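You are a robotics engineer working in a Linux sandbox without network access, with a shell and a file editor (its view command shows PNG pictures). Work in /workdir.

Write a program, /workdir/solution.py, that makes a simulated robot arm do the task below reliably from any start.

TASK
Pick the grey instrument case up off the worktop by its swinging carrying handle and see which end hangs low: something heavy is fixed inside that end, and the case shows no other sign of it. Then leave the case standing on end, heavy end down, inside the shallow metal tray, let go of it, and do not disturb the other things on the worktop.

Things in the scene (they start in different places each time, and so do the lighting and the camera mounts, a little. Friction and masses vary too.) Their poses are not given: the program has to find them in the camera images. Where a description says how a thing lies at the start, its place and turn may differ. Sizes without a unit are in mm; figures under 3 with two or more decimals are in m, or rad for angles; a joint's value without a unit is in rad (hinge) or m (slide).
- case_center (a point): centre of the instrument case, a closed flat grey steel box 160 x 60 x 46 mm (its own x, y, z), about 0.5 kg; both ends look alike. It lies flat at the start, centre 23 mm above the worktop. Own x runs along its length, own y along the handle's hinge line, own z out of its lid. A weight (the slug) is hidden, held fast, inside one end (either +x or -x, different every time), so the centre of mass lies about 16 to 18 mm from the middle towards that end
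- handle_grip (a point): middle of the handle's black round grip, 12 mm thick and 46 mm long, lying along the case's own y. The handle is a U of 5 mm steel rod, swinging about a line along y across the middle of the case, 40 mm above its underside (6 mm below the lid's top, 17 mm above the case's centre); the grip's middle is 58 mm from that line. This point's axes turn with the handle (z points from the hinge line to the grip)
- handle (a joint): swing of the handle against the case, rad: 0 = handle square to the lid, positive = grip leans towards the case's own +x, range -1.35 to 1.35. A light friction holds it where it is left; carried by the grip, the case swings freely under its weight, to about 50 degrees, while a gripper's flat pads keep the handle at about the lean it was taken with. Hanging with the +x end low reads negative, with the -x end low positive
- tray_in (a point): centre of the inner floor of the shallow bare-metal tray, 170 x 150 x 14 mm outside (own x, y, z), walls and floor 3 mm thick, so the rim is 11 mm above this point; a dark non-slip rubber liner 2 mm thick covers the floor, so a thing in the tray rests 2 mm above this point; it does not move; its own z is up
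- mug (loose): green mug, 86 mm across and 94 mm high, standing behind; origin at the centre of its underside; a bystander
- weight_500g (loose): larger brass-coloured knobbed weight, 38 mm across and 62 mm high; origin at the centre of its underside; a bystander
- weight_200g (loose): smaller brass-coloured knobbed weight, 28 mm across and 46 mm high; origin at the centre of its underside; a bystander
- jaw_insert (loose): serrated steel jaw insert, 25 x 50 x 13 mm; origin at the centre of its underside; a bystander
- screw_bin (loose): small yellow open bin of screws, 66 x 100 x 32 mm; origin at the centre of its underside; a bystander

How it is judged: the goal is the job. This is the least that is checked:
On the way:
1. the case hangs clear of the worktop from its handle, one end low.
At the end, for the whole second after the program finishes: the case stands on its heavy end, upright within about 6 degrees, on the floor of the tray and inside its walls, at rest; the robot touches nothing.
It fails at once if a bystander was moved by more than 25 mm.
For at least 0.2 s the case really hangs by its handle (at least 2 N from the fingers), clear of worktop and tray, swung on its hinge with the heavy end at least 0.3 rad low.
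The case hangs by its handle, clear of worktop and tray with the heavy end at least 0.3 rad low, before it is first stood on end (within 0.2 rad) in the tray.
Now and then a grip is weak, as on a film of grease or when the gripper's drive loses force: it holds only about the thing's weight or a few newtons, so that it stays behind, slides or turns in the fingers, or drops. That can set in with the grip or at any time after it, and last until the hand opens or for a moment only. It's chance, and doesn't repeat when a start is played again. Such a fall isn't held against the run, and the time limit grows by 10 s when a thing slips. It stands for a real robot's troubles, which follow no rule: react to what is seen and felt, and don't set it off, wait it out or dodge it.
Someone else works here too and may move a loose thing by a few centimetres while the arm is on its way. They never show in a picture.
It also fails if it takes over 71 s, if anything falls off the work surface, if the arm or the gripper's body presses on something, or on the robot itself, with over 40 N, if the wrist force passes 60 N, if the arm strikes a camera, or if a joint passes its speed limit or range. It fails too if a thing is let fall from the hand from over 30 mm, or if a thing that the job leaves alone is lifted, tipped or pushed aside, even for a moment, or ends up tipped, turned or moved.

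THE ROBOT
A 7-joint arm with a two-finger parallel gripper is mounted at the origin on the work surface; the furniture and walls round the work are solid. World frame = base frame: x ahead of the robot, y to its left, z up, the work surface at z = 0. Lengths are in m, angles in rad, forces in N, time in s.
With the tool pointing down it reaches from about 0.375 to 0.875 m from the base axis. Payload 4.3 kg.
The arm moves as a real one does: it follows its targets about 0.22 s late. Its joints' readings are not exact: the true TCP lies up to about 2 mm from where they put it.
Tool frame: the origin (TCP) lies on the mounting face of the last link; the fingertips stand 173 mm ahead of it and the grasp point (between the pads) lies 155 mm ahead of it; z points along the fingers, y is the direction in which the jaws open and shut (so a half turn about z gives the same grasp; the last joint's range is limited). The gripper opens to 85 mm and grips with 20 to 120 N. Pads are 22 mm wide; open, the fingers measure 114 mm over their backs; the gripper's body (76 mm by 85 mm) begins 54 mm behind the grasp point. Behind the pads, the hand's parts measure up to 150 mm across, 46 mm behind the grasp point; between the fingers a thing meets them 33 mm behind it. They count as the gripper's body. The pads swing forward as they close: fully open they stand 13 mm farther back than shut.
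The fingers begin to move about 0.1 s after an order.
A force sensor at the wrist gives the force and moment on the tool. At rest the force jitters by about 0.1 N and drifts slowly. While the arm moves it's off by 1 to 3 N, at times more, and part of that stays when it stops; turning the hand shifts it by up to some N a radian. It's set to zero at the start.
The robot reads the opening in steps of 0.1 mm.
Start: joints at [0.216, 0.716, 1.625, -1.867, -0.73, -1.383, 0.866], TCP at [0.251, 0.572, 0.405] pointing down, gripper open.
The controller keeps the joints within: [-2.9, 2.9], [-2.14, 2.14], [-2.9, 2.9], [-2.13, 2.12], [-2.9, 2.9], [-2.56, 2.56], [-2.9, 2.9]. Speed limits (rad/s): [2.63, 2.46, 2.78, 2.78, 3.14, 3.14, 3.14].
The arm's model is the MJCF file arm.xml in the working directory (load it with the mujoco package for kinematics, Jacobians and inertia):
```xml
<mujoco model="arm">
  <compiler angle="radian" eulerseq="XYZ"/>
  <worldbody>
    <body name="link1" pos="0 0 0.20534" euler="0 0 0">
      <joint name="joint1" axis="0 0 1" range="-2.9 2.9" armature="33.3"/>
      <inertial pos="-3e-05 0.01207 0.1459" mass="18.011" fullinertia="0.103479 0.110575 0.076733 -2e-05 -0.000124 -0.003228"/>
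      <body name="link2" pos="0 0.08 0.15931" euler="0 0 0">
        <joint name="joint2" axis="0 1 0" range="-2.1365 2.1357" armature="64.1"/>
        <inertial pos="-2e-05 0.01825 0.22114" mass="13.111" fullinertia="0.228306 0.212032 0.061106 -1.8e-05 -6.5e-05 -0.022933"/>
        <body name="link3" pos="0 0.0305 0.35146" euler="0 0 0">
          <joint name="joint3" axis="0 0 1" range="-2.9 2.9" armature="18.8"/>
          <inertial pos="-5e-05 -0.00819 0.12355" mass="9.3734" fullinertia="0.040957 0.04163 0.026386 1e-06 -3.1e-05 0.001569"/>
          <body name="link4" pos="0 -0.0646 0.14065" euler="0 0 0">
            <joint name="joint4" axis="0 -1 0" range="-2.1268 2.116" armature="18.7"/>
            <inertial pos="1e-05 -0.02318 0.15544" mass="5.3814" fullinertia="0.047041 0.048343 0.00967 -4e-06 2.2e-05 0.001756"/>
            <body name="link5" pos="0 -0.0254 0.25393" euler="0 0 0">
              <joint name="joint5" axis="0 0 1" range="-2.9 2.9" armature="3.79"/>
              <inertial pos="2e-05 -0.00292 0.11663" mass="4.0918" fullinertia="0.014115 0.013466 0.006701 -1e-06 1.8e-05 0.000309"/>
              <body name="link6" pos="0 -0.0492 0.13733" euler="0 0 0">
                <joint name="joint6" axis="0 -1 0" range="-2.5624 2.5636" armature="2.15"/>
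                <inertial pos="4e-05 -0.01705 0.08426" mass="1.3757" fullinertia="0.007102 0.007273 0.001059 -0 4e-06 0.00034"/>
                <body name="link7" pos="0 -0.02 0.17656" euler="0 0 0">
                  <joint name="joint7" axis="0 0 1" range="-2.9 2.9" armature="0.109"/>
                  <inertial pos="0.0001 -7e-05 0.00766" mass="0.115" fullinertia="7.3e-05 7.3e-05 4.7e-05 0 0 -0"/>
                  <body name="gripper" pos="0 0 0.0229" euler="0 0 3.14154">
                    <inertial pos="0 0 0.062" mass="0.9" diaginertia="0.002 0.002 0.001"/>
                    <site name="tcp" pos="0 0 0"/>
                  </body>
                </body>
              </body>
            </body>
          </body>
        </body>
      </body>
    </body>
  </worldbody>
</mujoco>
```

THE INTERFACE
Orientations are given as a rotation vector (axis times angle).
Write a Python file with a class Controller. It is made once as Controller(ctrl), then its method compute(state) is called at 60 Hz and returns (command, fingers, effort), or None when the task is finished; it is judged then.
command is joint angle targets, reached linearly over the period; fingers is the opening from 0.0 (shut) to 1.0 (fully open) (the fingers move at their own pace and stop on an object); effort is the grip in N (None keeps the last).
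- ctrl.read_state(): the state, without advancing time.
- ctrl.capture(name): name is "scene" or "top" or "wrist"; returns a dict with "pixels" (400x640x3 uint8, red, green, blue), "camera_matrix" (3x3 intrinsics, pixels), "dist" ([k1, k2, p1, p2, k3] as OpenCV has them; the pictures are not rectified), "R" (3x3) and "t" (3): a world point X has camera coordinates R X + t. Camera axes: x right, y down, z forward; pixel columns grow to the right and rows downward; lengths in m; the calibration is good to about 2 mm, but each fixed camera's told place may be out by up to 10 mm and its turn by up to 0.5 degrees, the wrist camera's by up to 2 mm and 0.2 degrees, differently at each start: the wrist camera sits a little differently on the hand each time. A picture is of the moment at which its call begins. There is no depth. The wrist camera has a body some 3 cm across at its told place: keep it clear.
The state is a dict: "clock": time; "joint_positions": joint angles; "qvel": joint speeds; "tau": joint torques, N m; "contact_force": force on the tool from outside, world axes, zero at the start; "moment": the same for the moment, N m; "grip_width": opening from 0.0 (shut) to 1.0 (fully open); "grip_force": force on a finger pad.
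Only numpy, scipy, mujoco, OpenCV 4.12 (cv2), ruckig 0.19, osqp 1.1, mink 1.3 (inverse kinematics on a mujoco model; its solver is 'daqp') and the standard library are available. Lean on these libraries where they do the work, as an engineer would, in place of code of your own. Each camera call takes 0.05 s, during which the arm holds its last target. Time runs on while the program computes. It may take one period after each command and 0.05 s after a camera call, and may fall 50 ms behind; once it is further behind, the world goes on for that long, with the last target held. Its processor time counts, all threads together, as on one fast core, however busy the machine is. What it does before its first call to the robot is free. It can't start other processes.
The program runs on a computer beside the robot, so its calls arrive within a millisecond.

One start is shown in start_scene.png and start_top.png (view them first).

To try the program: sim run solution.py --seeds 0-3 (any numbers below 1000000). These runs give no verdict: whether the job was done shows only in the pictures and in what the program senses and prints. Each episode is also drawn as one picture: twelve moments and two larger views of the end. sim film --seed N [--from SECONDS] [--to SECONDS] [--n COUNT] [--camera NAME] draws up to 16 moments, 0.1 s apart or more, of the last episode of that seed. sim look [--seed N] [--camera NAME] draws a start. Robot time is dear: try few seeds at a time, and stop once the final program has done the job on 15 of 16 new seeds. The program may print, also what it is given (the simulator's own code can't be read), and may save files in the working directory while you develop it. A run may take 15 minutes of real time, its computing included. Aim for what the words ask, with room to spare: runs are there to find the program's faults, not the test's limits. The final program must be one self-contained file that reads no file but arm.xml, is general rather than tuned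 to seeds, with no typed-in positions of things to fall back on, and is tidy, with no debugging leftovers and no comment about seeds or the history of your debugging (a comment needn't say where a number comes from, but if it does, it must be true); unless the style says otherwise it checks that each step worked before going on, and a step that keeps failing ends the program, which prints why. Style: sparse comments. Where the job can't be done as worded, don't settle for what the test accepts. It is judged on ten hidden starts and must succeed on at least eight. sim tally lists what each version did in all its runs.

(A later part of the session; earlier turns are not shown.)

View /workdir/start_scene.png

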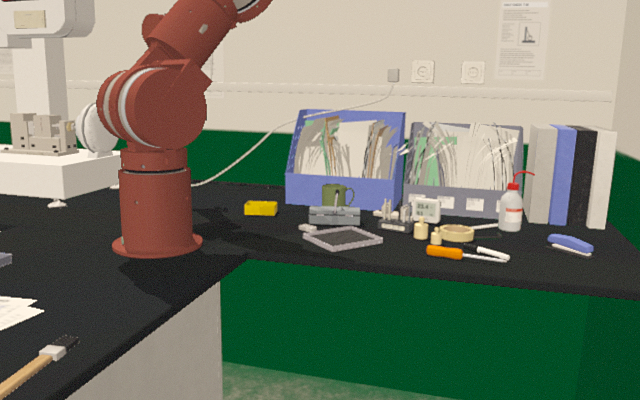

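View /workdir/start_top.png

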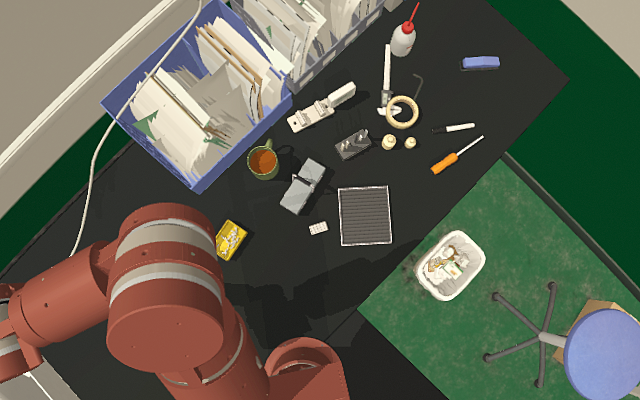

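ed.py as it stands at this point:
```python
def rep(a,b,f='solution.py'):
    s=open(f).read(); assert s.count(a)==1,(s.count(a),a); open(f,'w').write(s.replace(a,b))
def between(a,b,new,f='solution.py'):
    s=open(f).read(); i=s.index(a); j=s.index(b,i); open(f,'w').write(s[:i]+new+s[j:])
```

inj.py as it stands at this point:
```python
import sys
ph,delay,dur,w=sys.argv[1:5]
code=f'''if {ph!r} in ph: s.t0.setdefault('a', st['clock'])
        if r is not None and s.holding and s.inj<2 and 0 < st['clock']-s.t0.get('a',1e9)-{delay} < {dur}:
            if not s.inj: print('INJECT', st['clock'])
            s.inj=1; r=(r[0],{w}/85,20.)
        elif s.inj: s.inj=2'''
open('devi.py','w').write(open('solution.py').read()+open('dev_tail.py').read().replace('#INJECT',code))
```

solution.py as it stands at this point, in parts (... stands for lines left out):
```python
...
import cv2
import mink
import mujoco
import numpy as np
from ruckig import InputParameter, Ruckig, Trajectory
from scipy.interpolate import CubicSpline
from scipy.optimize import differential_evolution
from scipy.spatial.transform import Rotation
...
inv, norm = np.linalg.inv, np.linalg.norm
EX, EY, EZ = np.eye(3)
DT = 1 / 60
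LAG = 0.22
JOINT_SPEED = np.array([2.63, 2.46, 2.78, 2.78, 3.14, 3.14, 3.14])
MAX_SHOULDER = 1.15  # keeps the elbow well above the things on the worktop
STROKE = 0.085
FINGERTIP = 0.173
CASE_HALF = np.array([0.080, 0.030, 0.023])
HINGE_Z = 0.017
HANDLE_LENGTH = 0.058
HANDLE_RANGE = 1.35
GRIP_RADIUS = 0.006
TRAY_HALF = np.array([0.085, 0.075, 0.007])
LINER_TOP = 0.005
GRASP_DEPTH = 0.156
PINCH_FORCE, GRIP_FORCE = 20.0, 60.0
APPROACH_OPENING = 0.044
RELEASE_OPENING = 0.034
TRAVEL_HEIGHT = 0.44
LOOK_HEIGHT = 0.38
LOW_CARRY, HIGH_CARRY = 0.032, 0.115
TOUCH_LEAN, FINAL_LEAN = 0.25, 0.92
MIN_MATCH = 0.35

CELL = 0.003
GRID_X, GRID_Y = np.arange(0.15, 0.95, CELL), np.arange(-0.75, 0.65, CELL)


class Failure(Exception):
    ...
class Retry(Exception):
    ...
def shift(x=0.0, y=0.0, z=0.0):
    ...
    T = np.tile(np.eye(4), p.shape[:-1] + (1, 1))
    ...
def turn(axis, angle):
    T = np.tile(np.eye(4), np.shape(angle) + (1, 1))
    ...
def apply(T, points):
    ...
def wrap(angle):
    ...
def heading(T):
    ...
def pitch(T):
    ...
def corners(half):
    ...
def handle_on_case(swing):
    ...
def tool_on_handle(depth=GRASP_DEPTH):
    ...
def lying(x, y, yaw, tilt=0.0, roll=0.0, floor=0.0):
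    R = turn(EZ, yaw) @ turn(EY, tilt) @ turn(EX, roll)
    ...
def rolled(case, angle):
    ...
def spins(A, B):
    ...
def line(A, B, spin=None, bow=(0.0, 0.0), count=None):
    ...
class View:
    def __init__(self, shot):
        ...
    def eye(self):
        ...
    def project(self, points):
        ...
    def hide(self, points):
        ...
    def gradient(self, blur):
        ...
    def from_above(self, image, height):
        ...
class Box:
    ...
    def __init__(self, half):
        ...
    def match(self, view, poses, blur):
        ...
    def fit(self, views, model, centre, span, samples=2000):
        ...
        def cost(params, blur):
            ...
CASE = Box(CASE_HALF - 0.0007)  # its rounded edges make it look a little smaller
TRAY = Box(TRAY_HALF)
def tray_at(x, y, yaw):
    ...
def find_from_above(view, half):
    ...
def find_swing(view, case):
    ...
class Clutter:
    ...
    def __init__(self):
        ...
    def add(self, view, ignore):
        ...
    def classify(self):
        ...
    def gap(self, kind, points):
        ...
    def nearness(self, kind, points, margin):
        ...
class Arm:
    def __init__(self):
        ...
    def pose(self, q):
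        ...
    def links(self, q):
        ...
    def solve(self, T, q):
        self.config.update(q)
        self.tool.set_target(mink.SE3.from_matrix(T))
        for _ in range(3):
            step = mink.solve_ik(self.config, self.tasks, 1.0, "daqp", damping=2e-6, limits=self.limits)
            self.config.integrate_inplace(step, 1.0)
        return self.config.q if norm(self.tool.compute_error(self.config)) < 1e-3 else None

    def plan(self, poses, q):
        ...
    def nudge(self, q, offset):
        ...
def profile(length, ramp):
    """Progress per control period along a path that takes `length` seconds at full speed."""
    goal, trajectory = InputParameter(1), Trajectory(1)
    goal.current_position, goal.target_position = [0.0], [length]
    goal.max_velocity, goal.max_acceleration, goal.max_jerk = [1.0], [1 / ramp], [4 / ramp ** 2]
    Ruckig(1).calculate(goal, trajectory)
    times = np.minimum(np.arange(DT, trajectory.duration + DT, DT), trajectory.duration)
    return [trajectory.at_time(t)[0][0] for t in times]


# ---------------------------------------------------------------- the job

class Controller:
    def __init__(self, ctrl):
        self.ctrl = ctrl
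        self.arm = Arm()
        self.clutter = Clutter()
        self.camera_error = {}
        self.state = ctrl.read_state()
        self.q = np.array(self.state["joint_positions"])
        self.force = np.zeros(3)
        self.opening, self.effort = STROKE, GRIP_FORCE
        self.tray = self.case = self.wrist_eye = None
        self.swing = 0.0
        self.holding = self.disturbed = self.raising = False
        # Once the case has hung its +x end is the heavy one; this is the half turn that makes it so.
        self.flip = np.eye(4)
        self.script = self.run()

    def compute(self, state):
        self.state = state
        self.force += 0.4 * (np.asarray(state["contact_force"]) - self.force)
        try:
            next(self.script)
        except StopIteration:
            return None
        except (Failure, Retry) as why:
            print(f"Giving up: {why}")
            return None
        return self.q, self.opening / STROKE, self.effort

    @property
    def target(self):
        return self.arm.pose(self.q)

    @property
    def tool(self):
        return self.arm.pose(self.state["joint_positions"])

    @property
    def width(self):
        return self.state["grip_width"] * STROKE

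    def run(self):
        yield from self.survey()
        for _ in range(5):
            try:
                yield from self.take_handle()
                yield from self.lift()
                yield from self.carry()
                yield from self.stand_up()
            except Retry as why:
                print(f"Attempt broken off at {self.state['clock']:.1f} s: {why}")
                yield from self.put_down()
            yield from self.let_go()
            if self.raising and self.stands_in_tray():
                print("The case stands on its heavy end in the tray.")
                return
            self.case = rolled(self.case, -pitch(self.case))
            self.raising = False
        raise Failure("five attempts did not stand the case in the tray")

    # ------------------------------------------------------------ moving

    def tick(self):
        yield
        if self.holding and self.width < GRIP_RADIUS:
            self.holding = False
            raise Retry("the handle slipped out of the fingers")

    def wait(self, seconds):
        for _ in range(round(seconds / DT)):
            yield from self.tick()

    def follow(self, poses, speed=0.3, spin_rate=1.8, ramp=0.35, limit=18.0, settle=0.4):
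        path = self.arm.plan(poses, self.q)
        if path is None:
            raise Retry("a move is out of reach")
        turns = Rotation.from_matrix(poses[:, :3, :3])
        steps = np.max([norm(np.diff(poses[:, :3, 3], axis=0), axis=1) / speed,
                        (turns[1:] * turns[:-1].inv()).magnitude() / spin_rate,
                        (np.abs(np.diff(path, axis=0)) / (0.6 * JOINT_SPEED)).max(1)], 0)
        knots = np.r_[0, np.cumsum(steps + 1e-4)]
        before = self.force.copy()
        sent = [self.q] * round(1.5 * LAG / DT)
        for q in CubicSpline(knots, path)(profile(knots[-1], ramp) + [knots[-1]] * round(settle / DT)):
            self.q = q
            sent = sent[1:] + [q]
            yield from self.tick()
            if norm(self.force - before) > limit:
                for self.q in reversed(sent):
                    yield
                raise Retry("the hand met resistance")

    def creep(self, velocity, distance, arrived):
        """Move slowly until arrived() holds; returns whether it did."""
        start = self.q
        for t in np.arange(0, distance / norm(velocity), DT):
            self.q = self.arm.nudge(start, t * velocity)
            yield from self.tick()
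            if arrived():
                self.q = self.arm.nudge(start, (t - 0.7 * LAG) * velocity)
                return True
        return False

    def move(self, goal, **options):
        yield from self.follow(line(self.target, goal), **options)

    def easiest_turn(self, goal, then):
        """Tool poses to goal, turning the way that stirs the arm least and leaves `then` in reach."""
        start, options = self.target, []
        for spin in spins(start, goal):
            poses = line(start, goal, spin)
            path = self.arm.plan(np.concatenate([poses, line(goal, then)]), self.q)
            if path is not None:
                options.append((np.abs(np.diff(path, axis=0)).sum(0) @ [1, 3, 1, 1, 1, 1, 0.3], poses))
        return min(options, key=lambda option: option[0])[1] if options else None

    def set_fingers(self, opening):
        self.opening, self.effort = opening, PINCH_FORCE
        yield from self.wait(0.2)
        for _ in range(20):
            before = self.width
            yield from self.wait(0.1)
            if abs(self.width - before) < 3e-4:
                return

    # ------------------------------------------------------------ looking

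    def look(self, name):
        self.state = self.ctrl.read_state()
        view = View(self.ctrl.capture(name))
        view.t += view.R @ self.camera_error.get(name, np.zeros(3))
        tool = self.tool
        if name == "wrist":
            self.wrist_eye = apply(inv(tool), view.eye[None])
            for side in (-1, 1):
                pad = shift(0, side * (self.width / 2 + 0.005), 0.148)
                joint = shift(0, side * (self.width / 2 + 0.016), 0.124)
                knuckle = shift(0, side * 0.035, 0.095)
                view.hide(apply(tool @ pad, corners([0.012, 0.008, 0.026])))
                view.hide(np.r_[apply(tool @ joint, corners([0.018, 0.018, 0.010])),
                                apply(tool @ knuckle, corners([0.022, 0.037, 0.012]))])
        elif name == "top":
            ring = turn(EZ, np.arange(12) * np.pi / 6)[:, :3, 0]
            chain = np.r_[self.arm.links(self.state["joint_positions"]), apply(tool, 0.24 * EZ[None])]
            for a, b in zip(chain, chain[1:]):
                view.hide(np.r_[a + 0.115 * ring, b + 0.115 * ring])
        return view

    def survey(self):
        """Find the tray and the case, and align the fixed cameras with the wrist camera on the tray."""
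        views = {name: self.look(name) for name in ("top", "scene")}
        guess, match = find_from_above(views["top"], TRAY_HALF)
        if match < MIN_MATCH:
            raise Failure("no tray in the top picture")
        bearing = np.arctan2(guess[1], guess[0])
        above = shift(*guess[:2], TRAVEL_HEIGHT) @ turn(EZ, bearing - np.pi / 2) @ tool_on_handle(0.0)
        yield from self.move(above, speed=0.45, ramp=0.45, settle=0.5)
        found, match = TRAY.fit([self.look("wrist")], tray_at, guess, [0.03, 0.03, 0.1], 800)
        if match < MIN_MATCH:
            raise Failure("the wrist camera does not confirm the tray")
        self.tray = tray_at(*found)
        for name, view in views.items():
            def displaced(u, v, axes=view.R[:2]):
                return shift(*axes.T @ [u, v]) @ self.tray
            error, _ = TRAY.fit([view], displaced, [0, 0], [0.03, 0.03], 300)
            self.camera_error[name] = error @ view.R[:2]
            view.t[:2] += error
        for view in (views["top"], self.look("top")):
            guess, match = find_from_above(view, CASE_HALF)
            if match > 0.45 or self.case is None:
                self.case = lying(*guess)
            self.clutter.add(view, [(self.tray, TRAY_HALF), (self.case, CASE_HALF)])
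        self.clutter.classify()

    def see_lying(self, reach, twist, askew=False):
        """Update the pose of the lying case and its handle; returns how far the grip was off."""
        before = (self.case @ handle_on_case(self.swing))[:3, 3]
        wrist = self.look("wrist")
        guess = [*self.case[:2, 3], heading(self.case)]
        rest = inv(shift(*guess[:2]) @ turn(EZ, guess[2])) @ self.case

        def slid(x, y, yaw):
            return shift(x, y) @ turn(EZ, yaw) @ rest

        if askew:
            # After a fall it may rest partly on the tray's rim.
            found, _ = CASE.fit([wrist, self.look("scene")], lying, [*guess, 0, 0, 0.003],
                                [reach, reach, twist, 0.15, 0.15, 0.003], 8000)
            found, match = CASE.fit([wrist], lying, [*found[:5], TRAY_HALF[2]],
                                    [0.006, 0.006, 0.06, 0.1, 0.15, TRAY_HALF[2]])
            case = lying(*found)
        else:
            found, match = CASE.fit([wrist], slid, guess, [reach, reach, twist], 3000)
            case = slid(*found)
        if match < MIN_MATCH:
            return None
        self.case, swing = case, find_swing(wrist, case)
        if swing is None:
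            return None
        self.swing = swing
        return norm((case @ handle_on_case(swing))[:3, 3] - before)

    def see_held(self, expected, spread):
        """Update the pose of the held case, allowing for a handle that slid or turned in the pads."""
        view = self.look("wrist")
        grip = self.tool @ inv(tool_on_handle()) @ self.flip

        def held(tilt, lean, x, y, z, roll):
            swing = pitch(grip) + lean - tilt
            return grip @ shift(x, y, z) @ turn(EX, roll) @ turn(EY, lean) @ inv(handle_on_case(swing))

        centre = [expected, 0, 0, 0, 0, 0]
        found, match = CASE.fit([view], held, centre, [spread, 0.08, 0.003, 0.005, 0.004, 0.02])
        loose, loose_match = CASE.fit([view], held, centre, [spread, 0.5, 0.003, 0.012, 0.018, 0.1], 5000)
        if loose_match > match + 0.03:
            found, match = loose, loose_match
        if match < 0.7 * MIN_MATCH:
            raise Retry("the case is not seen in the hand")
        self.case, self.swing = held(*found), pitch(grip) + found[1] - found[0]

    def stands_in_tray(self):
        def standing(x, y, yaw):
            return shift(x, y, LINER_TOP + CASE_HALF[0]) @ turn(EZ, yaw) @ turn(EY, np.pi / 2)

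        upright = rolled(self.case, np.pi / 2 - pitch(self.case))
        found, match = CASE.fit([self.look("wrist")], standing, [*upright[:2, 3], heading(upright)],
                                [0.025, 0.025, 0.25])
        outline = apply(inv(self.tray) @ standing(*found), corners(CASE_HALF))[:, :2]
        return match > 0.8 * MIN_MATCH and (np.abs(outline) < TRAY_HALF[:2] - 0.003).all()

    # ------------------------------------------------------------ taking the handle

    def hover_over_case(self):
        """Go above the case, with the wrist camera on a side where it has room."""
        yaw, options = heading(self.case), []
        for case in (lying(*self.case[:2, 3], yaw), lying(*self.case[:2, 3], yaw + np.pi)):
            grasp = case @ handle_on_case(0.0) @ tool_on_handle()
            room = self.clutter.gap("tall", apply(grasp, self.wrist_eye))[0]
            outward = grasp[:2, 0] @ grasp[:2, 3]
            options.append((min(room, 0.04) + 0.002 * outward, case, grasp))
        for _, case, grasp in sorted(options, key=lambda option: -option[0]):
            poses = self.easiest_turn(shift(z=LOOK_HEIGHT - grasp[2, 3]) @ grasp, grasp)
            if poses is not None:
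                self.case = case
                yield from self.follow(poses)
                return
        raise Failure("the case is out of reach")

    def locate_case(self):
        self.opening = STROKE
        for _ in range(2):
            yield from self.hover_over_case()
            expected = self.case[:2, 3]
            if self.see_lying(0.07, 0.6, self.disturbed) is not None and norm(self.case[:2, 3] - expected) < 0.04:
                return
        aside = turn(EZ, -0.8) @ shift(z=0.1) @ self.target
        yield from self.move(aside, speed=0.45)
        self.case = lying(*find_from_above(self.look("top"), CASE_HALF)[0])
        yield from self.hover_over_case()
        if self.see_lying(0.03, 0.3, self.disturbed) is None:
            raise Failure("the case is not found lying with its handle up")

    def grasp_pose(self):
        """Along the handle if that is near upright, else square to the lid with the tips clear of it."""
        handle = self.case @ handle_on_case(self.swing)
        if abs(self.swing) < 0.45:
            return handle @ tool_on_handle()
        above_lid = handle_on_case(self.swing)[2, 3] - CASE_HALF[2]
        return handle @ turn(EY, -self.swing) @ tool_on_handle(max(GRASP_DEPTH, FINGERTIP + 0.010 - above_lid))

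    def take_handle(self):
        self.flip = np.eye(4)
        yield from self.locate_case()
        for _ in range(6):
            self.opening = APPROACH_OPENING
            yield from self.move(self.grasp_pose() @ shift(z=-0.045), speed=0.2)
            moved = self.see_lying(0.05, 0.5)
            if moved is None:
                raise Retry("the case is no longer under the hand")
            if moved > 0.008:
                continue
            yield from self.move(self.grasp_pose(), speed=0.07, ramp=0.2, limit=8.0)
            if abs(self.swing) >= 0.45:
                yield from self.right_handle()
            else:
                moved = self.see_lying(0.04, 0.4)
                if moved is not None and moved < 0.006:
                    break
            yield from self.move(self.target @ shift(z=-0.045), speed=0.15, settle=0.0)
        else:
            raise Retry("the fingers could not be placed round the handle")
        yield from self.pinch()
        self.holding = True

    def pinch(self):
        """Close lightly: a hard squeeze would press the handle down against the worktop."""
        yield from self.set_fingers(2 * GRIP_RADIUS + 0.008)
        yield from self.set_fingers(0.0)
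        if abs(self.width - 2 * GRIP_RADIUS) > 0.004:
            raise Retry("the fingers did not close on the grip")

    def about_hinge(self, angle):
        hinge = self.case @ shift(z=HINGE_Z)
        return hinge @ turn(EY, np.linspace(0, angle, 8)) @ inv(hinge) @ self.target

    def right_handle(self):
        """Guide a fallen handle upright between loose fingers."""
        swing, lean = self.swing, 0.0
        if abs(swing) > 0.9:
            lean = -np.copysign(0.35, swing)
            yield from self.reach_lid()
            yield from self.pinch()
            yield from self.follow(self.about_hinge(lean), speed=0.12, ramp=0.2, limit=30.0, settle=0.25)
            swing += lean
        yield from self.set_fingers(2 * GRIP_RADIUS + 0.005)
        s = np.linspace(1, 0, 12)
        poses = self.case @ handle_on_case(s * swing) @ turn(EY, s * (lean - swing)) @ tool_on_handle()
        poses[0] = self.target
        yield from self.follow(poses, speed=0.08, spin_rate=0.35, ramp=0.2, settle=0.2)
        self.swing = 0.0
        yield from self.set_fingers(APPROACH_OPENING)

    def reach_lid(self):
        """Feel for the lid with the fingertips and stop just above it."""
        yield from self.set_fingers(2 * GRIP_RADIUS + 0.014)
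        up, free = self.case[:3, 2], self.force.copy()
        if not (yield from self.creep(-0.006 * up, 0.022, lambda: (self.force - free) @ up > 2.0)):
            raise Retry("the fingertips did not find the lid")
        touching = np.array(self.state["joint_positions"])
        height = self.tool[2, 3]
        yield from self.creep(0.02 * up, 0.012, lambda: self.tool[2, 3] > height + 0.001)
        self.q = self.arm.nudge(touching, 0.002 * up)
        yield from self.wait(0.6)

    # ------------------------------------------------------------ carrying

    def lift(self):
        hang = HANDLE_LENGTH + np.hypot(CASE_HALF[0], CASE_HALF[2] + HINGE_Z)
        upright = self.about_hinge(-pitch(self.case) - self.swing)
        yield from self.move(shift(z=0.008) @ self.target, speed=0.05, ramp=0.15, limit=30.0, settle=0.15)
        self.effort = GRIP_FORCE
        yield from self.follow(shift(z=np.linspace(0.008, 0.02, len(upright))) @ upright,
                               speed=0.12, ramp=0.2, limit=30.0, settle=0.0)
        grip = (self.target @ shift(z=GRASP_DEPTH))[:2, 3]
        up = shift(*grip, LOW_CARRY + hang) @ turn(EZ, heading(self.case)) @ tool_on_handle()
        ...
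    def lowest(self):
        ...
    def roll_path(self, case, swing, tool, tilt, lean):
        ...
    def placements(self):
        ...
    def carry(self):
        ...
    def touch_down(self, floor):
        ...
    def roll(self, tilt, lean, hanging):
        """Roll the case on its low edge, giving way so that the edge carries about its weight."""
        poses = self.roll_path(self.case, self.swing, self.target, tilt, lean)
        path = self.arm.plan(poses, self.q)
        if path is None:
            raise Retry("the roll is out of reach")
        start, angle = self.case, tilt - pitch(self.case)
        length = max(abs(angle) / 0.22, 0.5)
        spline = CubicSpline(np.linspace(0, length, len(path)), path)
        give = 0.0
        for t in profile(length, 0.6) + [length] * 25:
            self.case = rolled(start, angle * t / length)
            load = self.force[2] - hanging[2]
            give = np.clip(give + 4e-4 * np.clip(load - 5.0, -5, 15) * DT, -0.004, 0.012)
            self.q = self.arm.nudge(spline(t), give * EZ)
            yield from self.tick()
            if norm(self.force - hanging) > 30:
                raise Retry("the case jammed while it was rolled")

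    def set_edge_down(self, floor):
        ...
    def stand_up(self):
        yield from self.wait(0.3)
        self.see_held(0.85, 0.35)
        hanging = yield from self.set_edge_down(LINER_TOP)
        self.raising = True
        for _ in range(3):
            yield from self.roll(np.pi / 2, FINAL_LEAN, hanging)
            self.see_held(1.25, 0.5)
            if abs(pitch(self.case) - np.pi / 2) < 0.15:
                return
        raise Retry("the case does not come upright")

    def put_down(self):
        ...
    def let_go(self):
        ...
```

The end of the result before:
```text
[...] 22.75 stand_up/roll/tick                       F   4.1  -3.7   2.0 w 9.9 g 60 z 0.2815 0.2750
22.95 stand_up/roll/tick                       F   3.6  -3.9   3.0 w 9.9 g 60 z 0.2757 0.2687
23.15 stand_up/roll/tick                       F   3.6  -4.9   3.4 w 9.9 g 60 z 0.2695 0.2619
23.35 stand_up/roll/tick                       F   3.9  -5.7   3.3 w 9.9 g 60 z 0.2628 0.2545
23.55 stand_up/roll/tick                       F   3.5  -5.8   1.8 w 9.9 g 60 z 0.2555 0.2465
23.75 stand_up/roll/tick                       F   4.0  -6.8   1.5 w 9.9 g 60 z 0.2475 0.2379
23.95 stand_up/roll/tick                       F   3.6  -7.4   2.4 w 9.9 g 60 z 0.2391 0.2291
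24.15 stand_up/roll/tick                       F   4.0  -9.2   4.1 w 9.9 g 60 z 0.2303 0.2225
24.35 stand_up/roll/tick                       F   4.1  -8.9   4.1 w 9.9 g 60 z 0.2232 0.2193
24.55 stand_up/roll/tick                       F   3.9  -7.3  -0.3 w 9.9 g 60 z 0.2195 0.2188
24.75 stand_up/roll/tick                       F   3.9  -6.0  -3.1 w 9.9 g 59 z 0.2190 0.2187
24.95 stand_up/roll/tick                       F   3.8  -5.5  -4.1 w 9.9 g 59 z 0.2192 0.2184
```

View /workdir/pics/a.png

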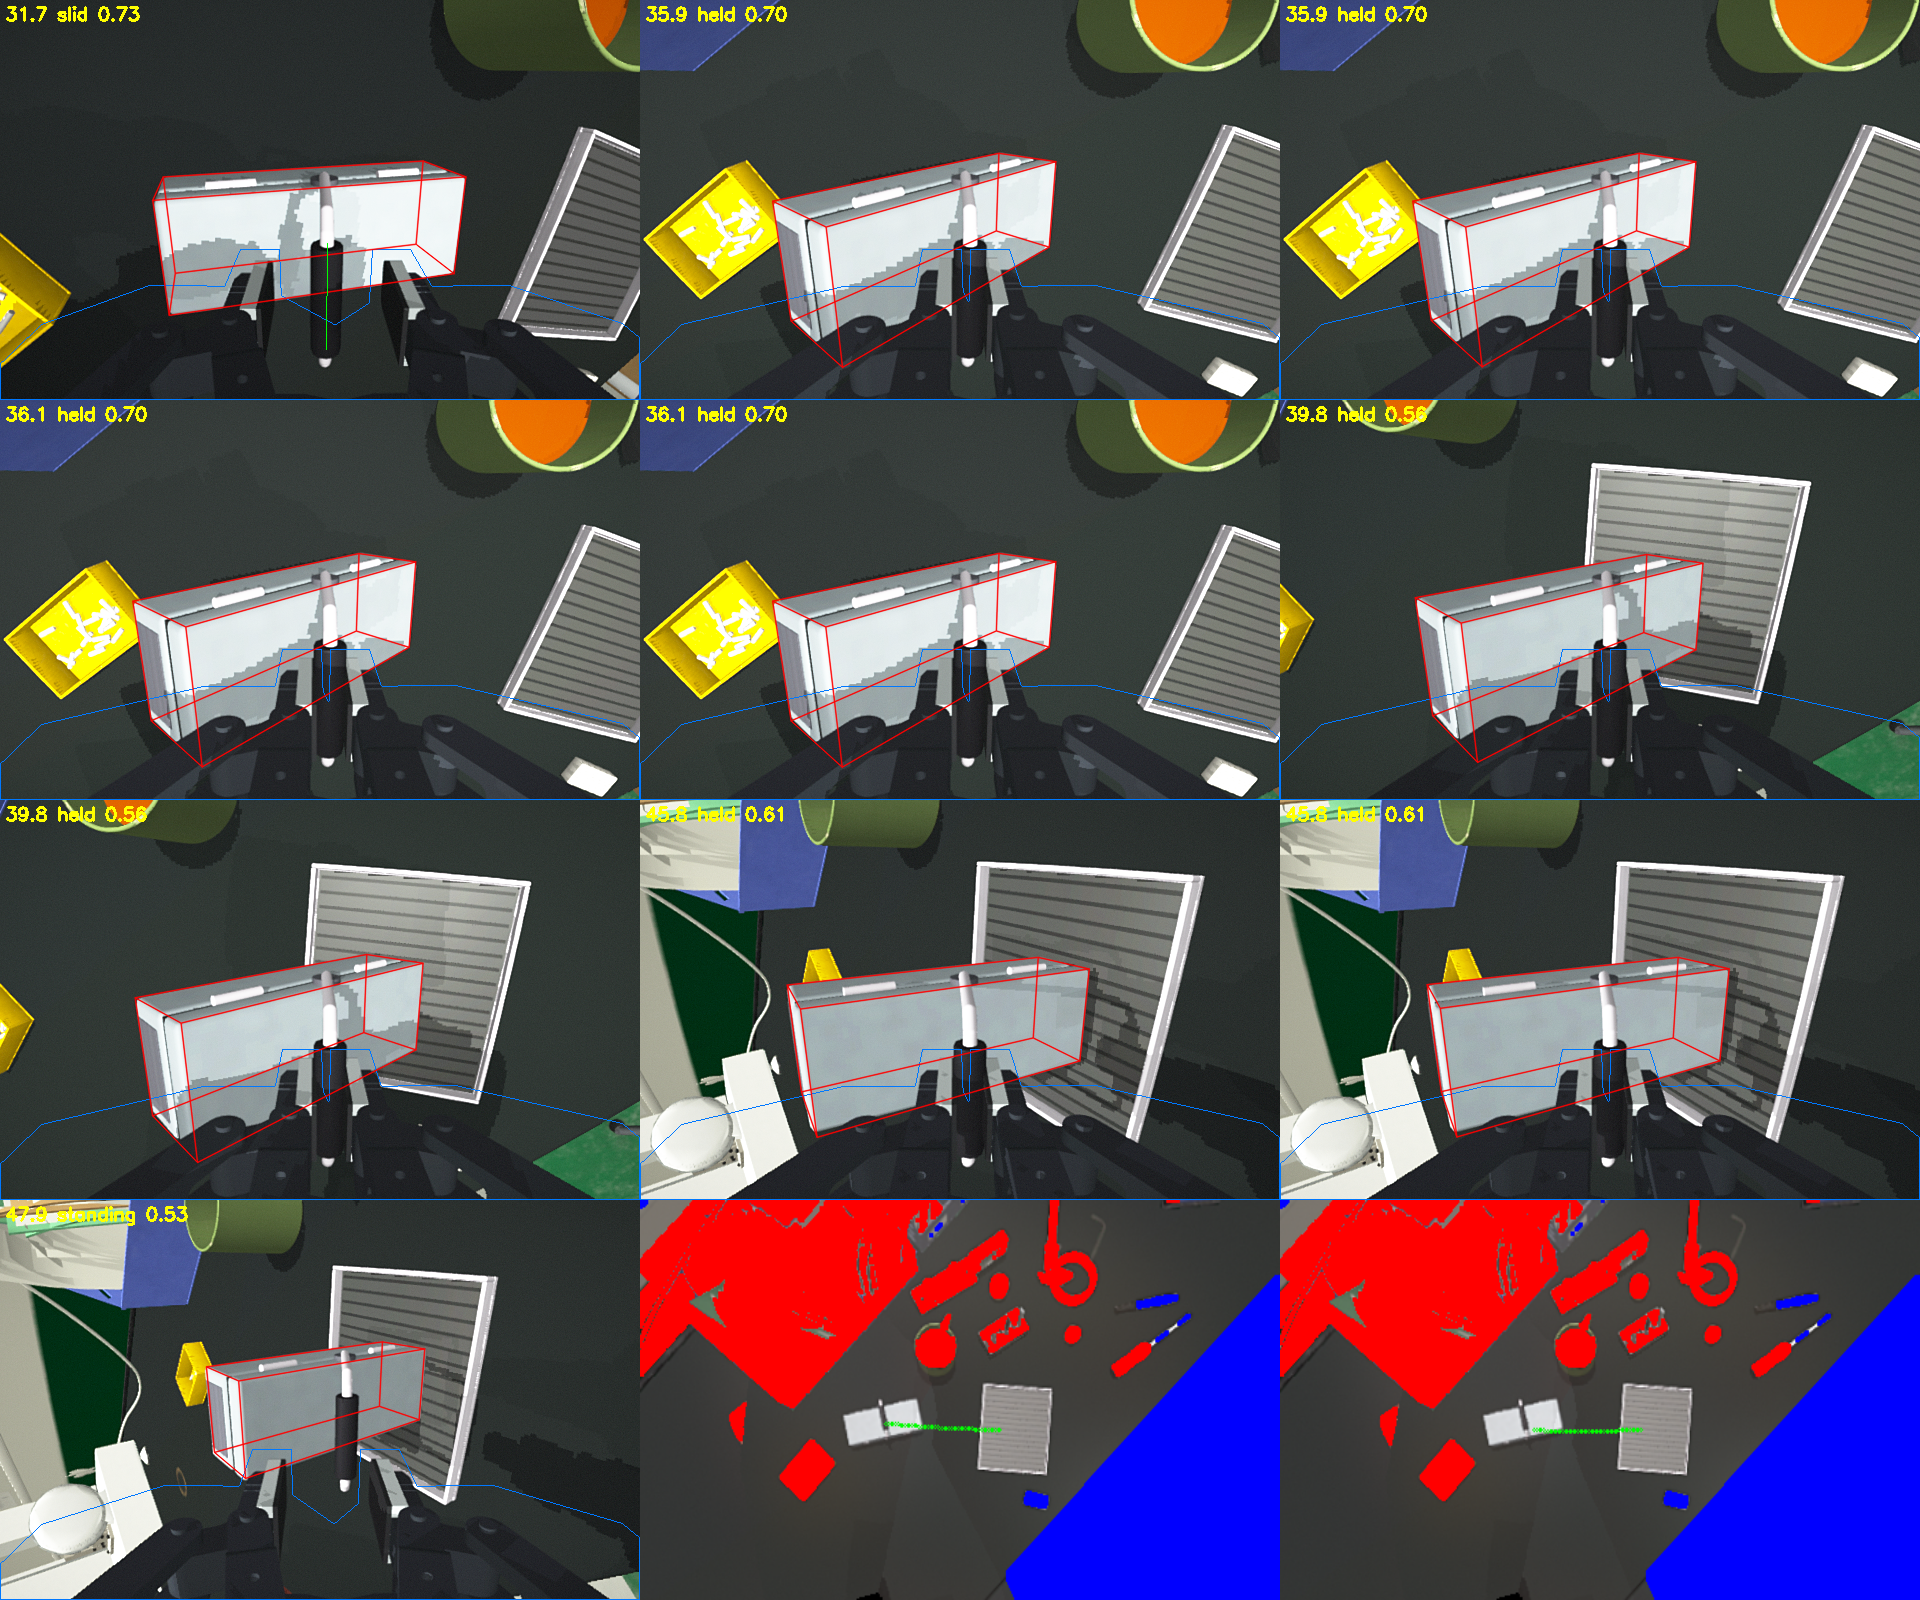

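```bash
cd /workdir; python - <<'E'
from ed import *
between('    def right_handle','    # ------------------------------------------------------------ carrying','''    def right_handle(self):
        """Turn a fallen handle part of the way up, then guide it upright between loose fingers."""
        swing, lean = self.swing, 0.0
        if abs(swing) > 0.8:
            lean = -np.copysign(0.5, swing)
            if abs(swing) > 1.0:
                yield from self.reach_lid()
            yield from self.pinch()
            yield from self.follow(self.about_hinge(lean), speed=0.12, ramp=0.25, limit=30.0, settle=0.25)
            swing += lean
        yield from self.set_fingers(2 * GRIP_RADIUS + 0.007)
        # The pads draw back as they push, so that their friction helps the grip up.
        s = np.linspace(1, 0, 12)
        swings = s * swing - (1 - s) * np.copysign(0.1, swing)
        poses = (self.case @ handle_on_case(swings) @ turn(EY, s * lean - swings)
                 @ tool_on_handle(GRASP_DEPTH + 0.008 - 0.012 * s ** 2))
        yield from self.follow(np.r_[[self.target], poses], speed=0.07, spin_rate=0.45, ramp=0.2, settle=0.2)
        self.swing = 0.0
        yield from self.set_fingers(APPROACH_OPENING)

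    def reach_lid(self):
        """Bring the fingertips just above the lid, backing off if they feel it."""
        yield from self.set_fingers(2 * GRIP_RADIUS + 0.012)
        up, free = self.case[:3, 2], self.force.copy()
        gap = (inv(self.case) @ self.target @ shift(z=FINGERTIP))[2, 3] - CASE_HALF[2]
        if (yield from self.creep(-0.004 * up, gap - 0.003, lambda: (self.force - free) @ up > 2.0)):
            touching = np.array(self.state["joint_positions"])
            height = self.tool[2, 3]
            yield from self.creep(0.02 * up, 0.012, lambda: self.tool[2, 3] > height + 0.001)
            self.q = self.arm.nudge(touching, 0.002 * up)
            yield from self.wait(0.6)
        else:
            self.q = self.arm.nudge(self.q, 0.001 * up)

''')
rep("np.clip(load - 5.0, -5, 15) * DT, -0.004, 0.012)","np.clip(load - ROLL_LOAD, -10, 15) * DT, -0.004, 0.012)")
rep("so that the edge carries about its weight","so that the edge keeps a steady load")
rep("MIN_MATCH = ","ROLL_LOAD = 8.5\nMIN_MATCH = ")
rep("hanging) > 30","hanging) > 38")
rep('''        for _ in range(3):
            yield from self.roll''','''        for tolerance in (0.08, 0.12, 0.16):
            yield from self.roll''')
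rep("np.pi / 2) < 0.15","np.pi / 2) < tolerance")
E
f(){ grep -v -E 'displaced|tray_at|drawn|^1 run'; }
python inj.py touch_down 0.4 0.2 16; sim run devi.py --seeds 5|f; python inj.py stand_up/roll 0.3 0.4 22; sim run devi.py --seeds 8|f; python inj.py carry/follow 0.5 30 11.75; sim run devi.py --seeds 9|f
```

```text
seed 5: ran (53.0 s, 3.1 s of it while the program computed)
  peaks (forces smoothed over 0.04 s; joint_speed as a share of its limit): {'wrist_N': 17.6, 'joint_speed': 0.59}
  printed:
      6.2 slid [0.555, 0.159, 2.655] m=0.74 cpu=0.12
          swing -0.32
      7.7 slid [0.556, 0.159, 2.656] m=0.71 cpu=0.14
          swing -0.31
      9.0 slid [0.556, 0.159, 2.656] m=0.69 cpu=0.13
          swing -0.3
     13.4 held [0.759, -0.05, -0.002, 0.002, 0.001, -0.015] m=0.66 cpu=0.14
     13.4 held [0.757, 0.011, 0.002, 0.001, 0.001, -0.014] m=0.66 cpu=0.21
     13.6 held [0.762, -0.071, -0.003, 0.002, 0.001, -0.016] m=0.66 cpu=0.12
     13.6 held [0.758, -0.038, -0.001, 0.001, 0.0, -0.014] m=0.66 cpu=0.20
     18.4 held [0.979, -0.059, -0.001, 0.002, 0.002, -0.015] m=0.47 cpu=0.14
     18.4 held [0.978, -0.029, 0.001, 0.002, 0.002, -0.014] m=0.47 cpu=0.20
    INJECT 18.85
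    Attempt broken off at 19.2 s: the handle slipped out of the fingers
     23.0 lying [0.527, -0.1, -1.726, -0.097, -0.009, 0.0] m=0.51 cpu=0.66
     23.0 lying [0.527, -0.1, -1.728, -0.095, -0.01, 0.0] m=0.65 cpu=0.11
          swing -1.12
     25.0 slid [0.528, -0.102, -1.726] m=0.62 cpu=0.20
          swing -1.09
     34.4 slid [0.523, -0.103, -1.75] m=0.64 cpu=0.23
          swing -0.01
     35.9 slid [0.524, -0.104, -1.744] m=0.62 cpu=0.18
          swing -0.01
     39.8 held [0.756, 0.0, 0.001, 0.002, 0.003, -0.002] m=0.58 cpu=0.20
     39.8 held [0.755, -0.046, -0.001, 0.002, 0.003, -0.003] m=0.58 cpu=0.20
     40.1 held [0.754, -0.041, -0.001, 0.002, 0.003, -0.001] m=0.58 cpu=0.12
     40.1 held [0.755, 0.012, 0.002, 0.002, 0.003, -0.002] m=0.58 cpu=0.20
     42.7 held [0.989, -0.033, -0.0, 0.002, 0.003, -0.006] m=0.48 cpu=0.12
     42.7 held [0.99, -0.049, -0.001, 0.002, 0.003, -0.006] m=0.48 cpu=0.20
     49.2 held [1.525, -0.025, 0.0, 0.002, 0.003, 0.015] m=0.56 cpu=0.14
     49.2 held [1.523, -0.062, -0.002, 0.002, 0.003, 0.016] m=0.56 cpu=0.23
     51.4 standing [0.53, -0.22, -1.568] m=0.44 cpu=0.10
    The case stands on its heavy end in the tray.
    log 530217 [-1.2   1.08  0.88 -1.06  0.04 -1.74 -0.47]
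seed 8: ran (45.73 s, 3.08 s of it while the program computed)
  peaks (forces smoothed over 0.04 s; joint_speed as a share of its limit): {'wrist_N': 16.27, 'joint_speed': 0.6}
  printed:
      6.0 slid [0.484, 0.099, -0.448] m=0.75 cpu=0.12
          swing -0.27
      7.7 slid [0.484, 0.1, -0.449] m=0.72 cpu=0.12
          swing -0.26
      9.1 slid [0.484, 0.1, -0.446] m=0.71 cpu=0.14
          swing -0.26
     13.3 held [0.797, -0.002, 0.001, 0.002, 0.001, -0.012] m=0.65 cpu=0.12
     13.3 held [0.893, -0.168, -0.0, 0.005, -0.003, -0.049] m=0.62 cpu=0.20
     13.6 held [0.796, -0.056, -0.002, 0.002, 0.001, -0.012] m=0.65 cpu=0.10
     13.6 held [0.794, -0.038, -0.001, 0.002, 0.001, -0.011] m=0.65 cpu=0.19
     17.8 held [1.012, -0.067, -0.002, 0.002, 0.001, -0.017] m=0.56 cpu=0.11
     17.8 held [1.019, -0.037, 0.0, 0.002, 0.001, -0.019] m=0.57 cpu=0.19
    INJECT 20.5917
    Attempt broken off at 21.2 s: the handle slipped out of the fingers
     23.7 standing [0.548, -0.251, -1.765] m=0.19 cpu=0.12
     25.3 lying [0.553, -0.156, -1.777, -0.107, 0.026, 0.0] m=0.46 cpu=0.54
     25.3 lying [0.553, -0.155, -1.781, -0.087, 0.039, 0.001] m=0.67 cpu=0.09
          swing -0.09
     27.0 slid [0.553, -0.156, -1.776] m=0.65 cpu=0.18
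          swing -0.09
     28.5 slid [0.553, -0.157, -1.775] m=0.61 cpu=0.25
          swing -0.09
     32.5 held [0.785, -0.006, 0.0, 0.002, 0.003, -0.008] m=0.55 cpu=0.19
     32.5 held [0.706, 0.075, 0.001, -0.002, -0.002, 0.021] m=0.57 cpu=0.22
     32.8 held [0.787, -0.005, 0.0, 0.002, 0.003, -0.009] m=0.55 cpu=0.24
     32.8 held [0.784, -0.044, -0.002, 0.002, 0.003, -0.009] m=0.55 cpu=0.19
     35.8 held [1.028, -0.05, -0.001, 0.003, 0.004, -0.013] m=0.52 cpu=0.12
     35.8 held [1.029, -0.069, -0.002, 0.003, 0.004, -0.012] m=0.52 cpu=0.20
     41.9 held [1.5, -0.008, 0.001, 0.003, 0.004, 0.012] m=0.57 cpu=0.11
     41.9 held [1.503, -0.008, 0.001, 0.003, 0.004, 0.012] m=0.57 cpu=0.20
     44.0 standing [0.522, -0.268, -1.837] m=0.42 cpu=0.15
    The case stands on its heavy end in the tray.
    log 523265 [-1.39  1.01  0.88 -1.23  0.12 -1.55 -0.41]
seed 9: ran (25.12 s, 1.73 s of it while the program computed)
  peaks (forces smoothed over 0.04 s; joint_speed as a share of its limit): {'wrist_N': 13.27, 'joint_speed': 0.59}
  printed:
      5.9 slid [0.47, 0.138, -2.551] m=0.69 cpu=0.13
          swing 0.34
      7.7 slid [0.47, 0.138, -2.554] m=0.68 cpu=0.14
          swing 0.33
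      9.1 slid [0.47, 0.139, -2.554] m=0.66 cpu=0.18
          swing 0.33
     13.5 held [0.782, -0.013, -0.001, 0.001, -0.001, -0.013] m=0.62 cpu=0.11
     13.5 held [0.782, 0.005, -0.0, 0.001, -0.001, -0.014] m=0.62 cpu=0.20
     13.7 held [0.784, 0.022, 0.001, 0.001, -0.001, -0.013] m=0.62 cpu=0.11
     13.7 held [0.785, 0.029, 0.001, 0.001, -0.001, -0.014] m=0.62 cpu=0.20
    INJECT 14.2167
     17.7 held [0.583, -0.031, 0.002, 0.002, 0.004, 0.015] m=0.10 cpu=0.17
     17.7 held [0.592, -0.301, 0.003, -0.008, 0.006, -0.011] m=0.20 cpu=0.23
    Attempt broken off at 17.7 s: the case is not seen in the hand
     18.3 held [-1.322, 0.017, -0.003, 0.005, -0.002, -0.016] m=0.41 cpu=0.18
     18.3 held [-1.313, 0.052, -0.001, 0.01, 0.016, -0.1] m=0.43 cpu=0.21
    Giving up: the case cannot be put down: the case did not meet the ground
    log 441159 [-0.73  0.47  0.49 -2.02 -0.   -0.83 -0.53]
```

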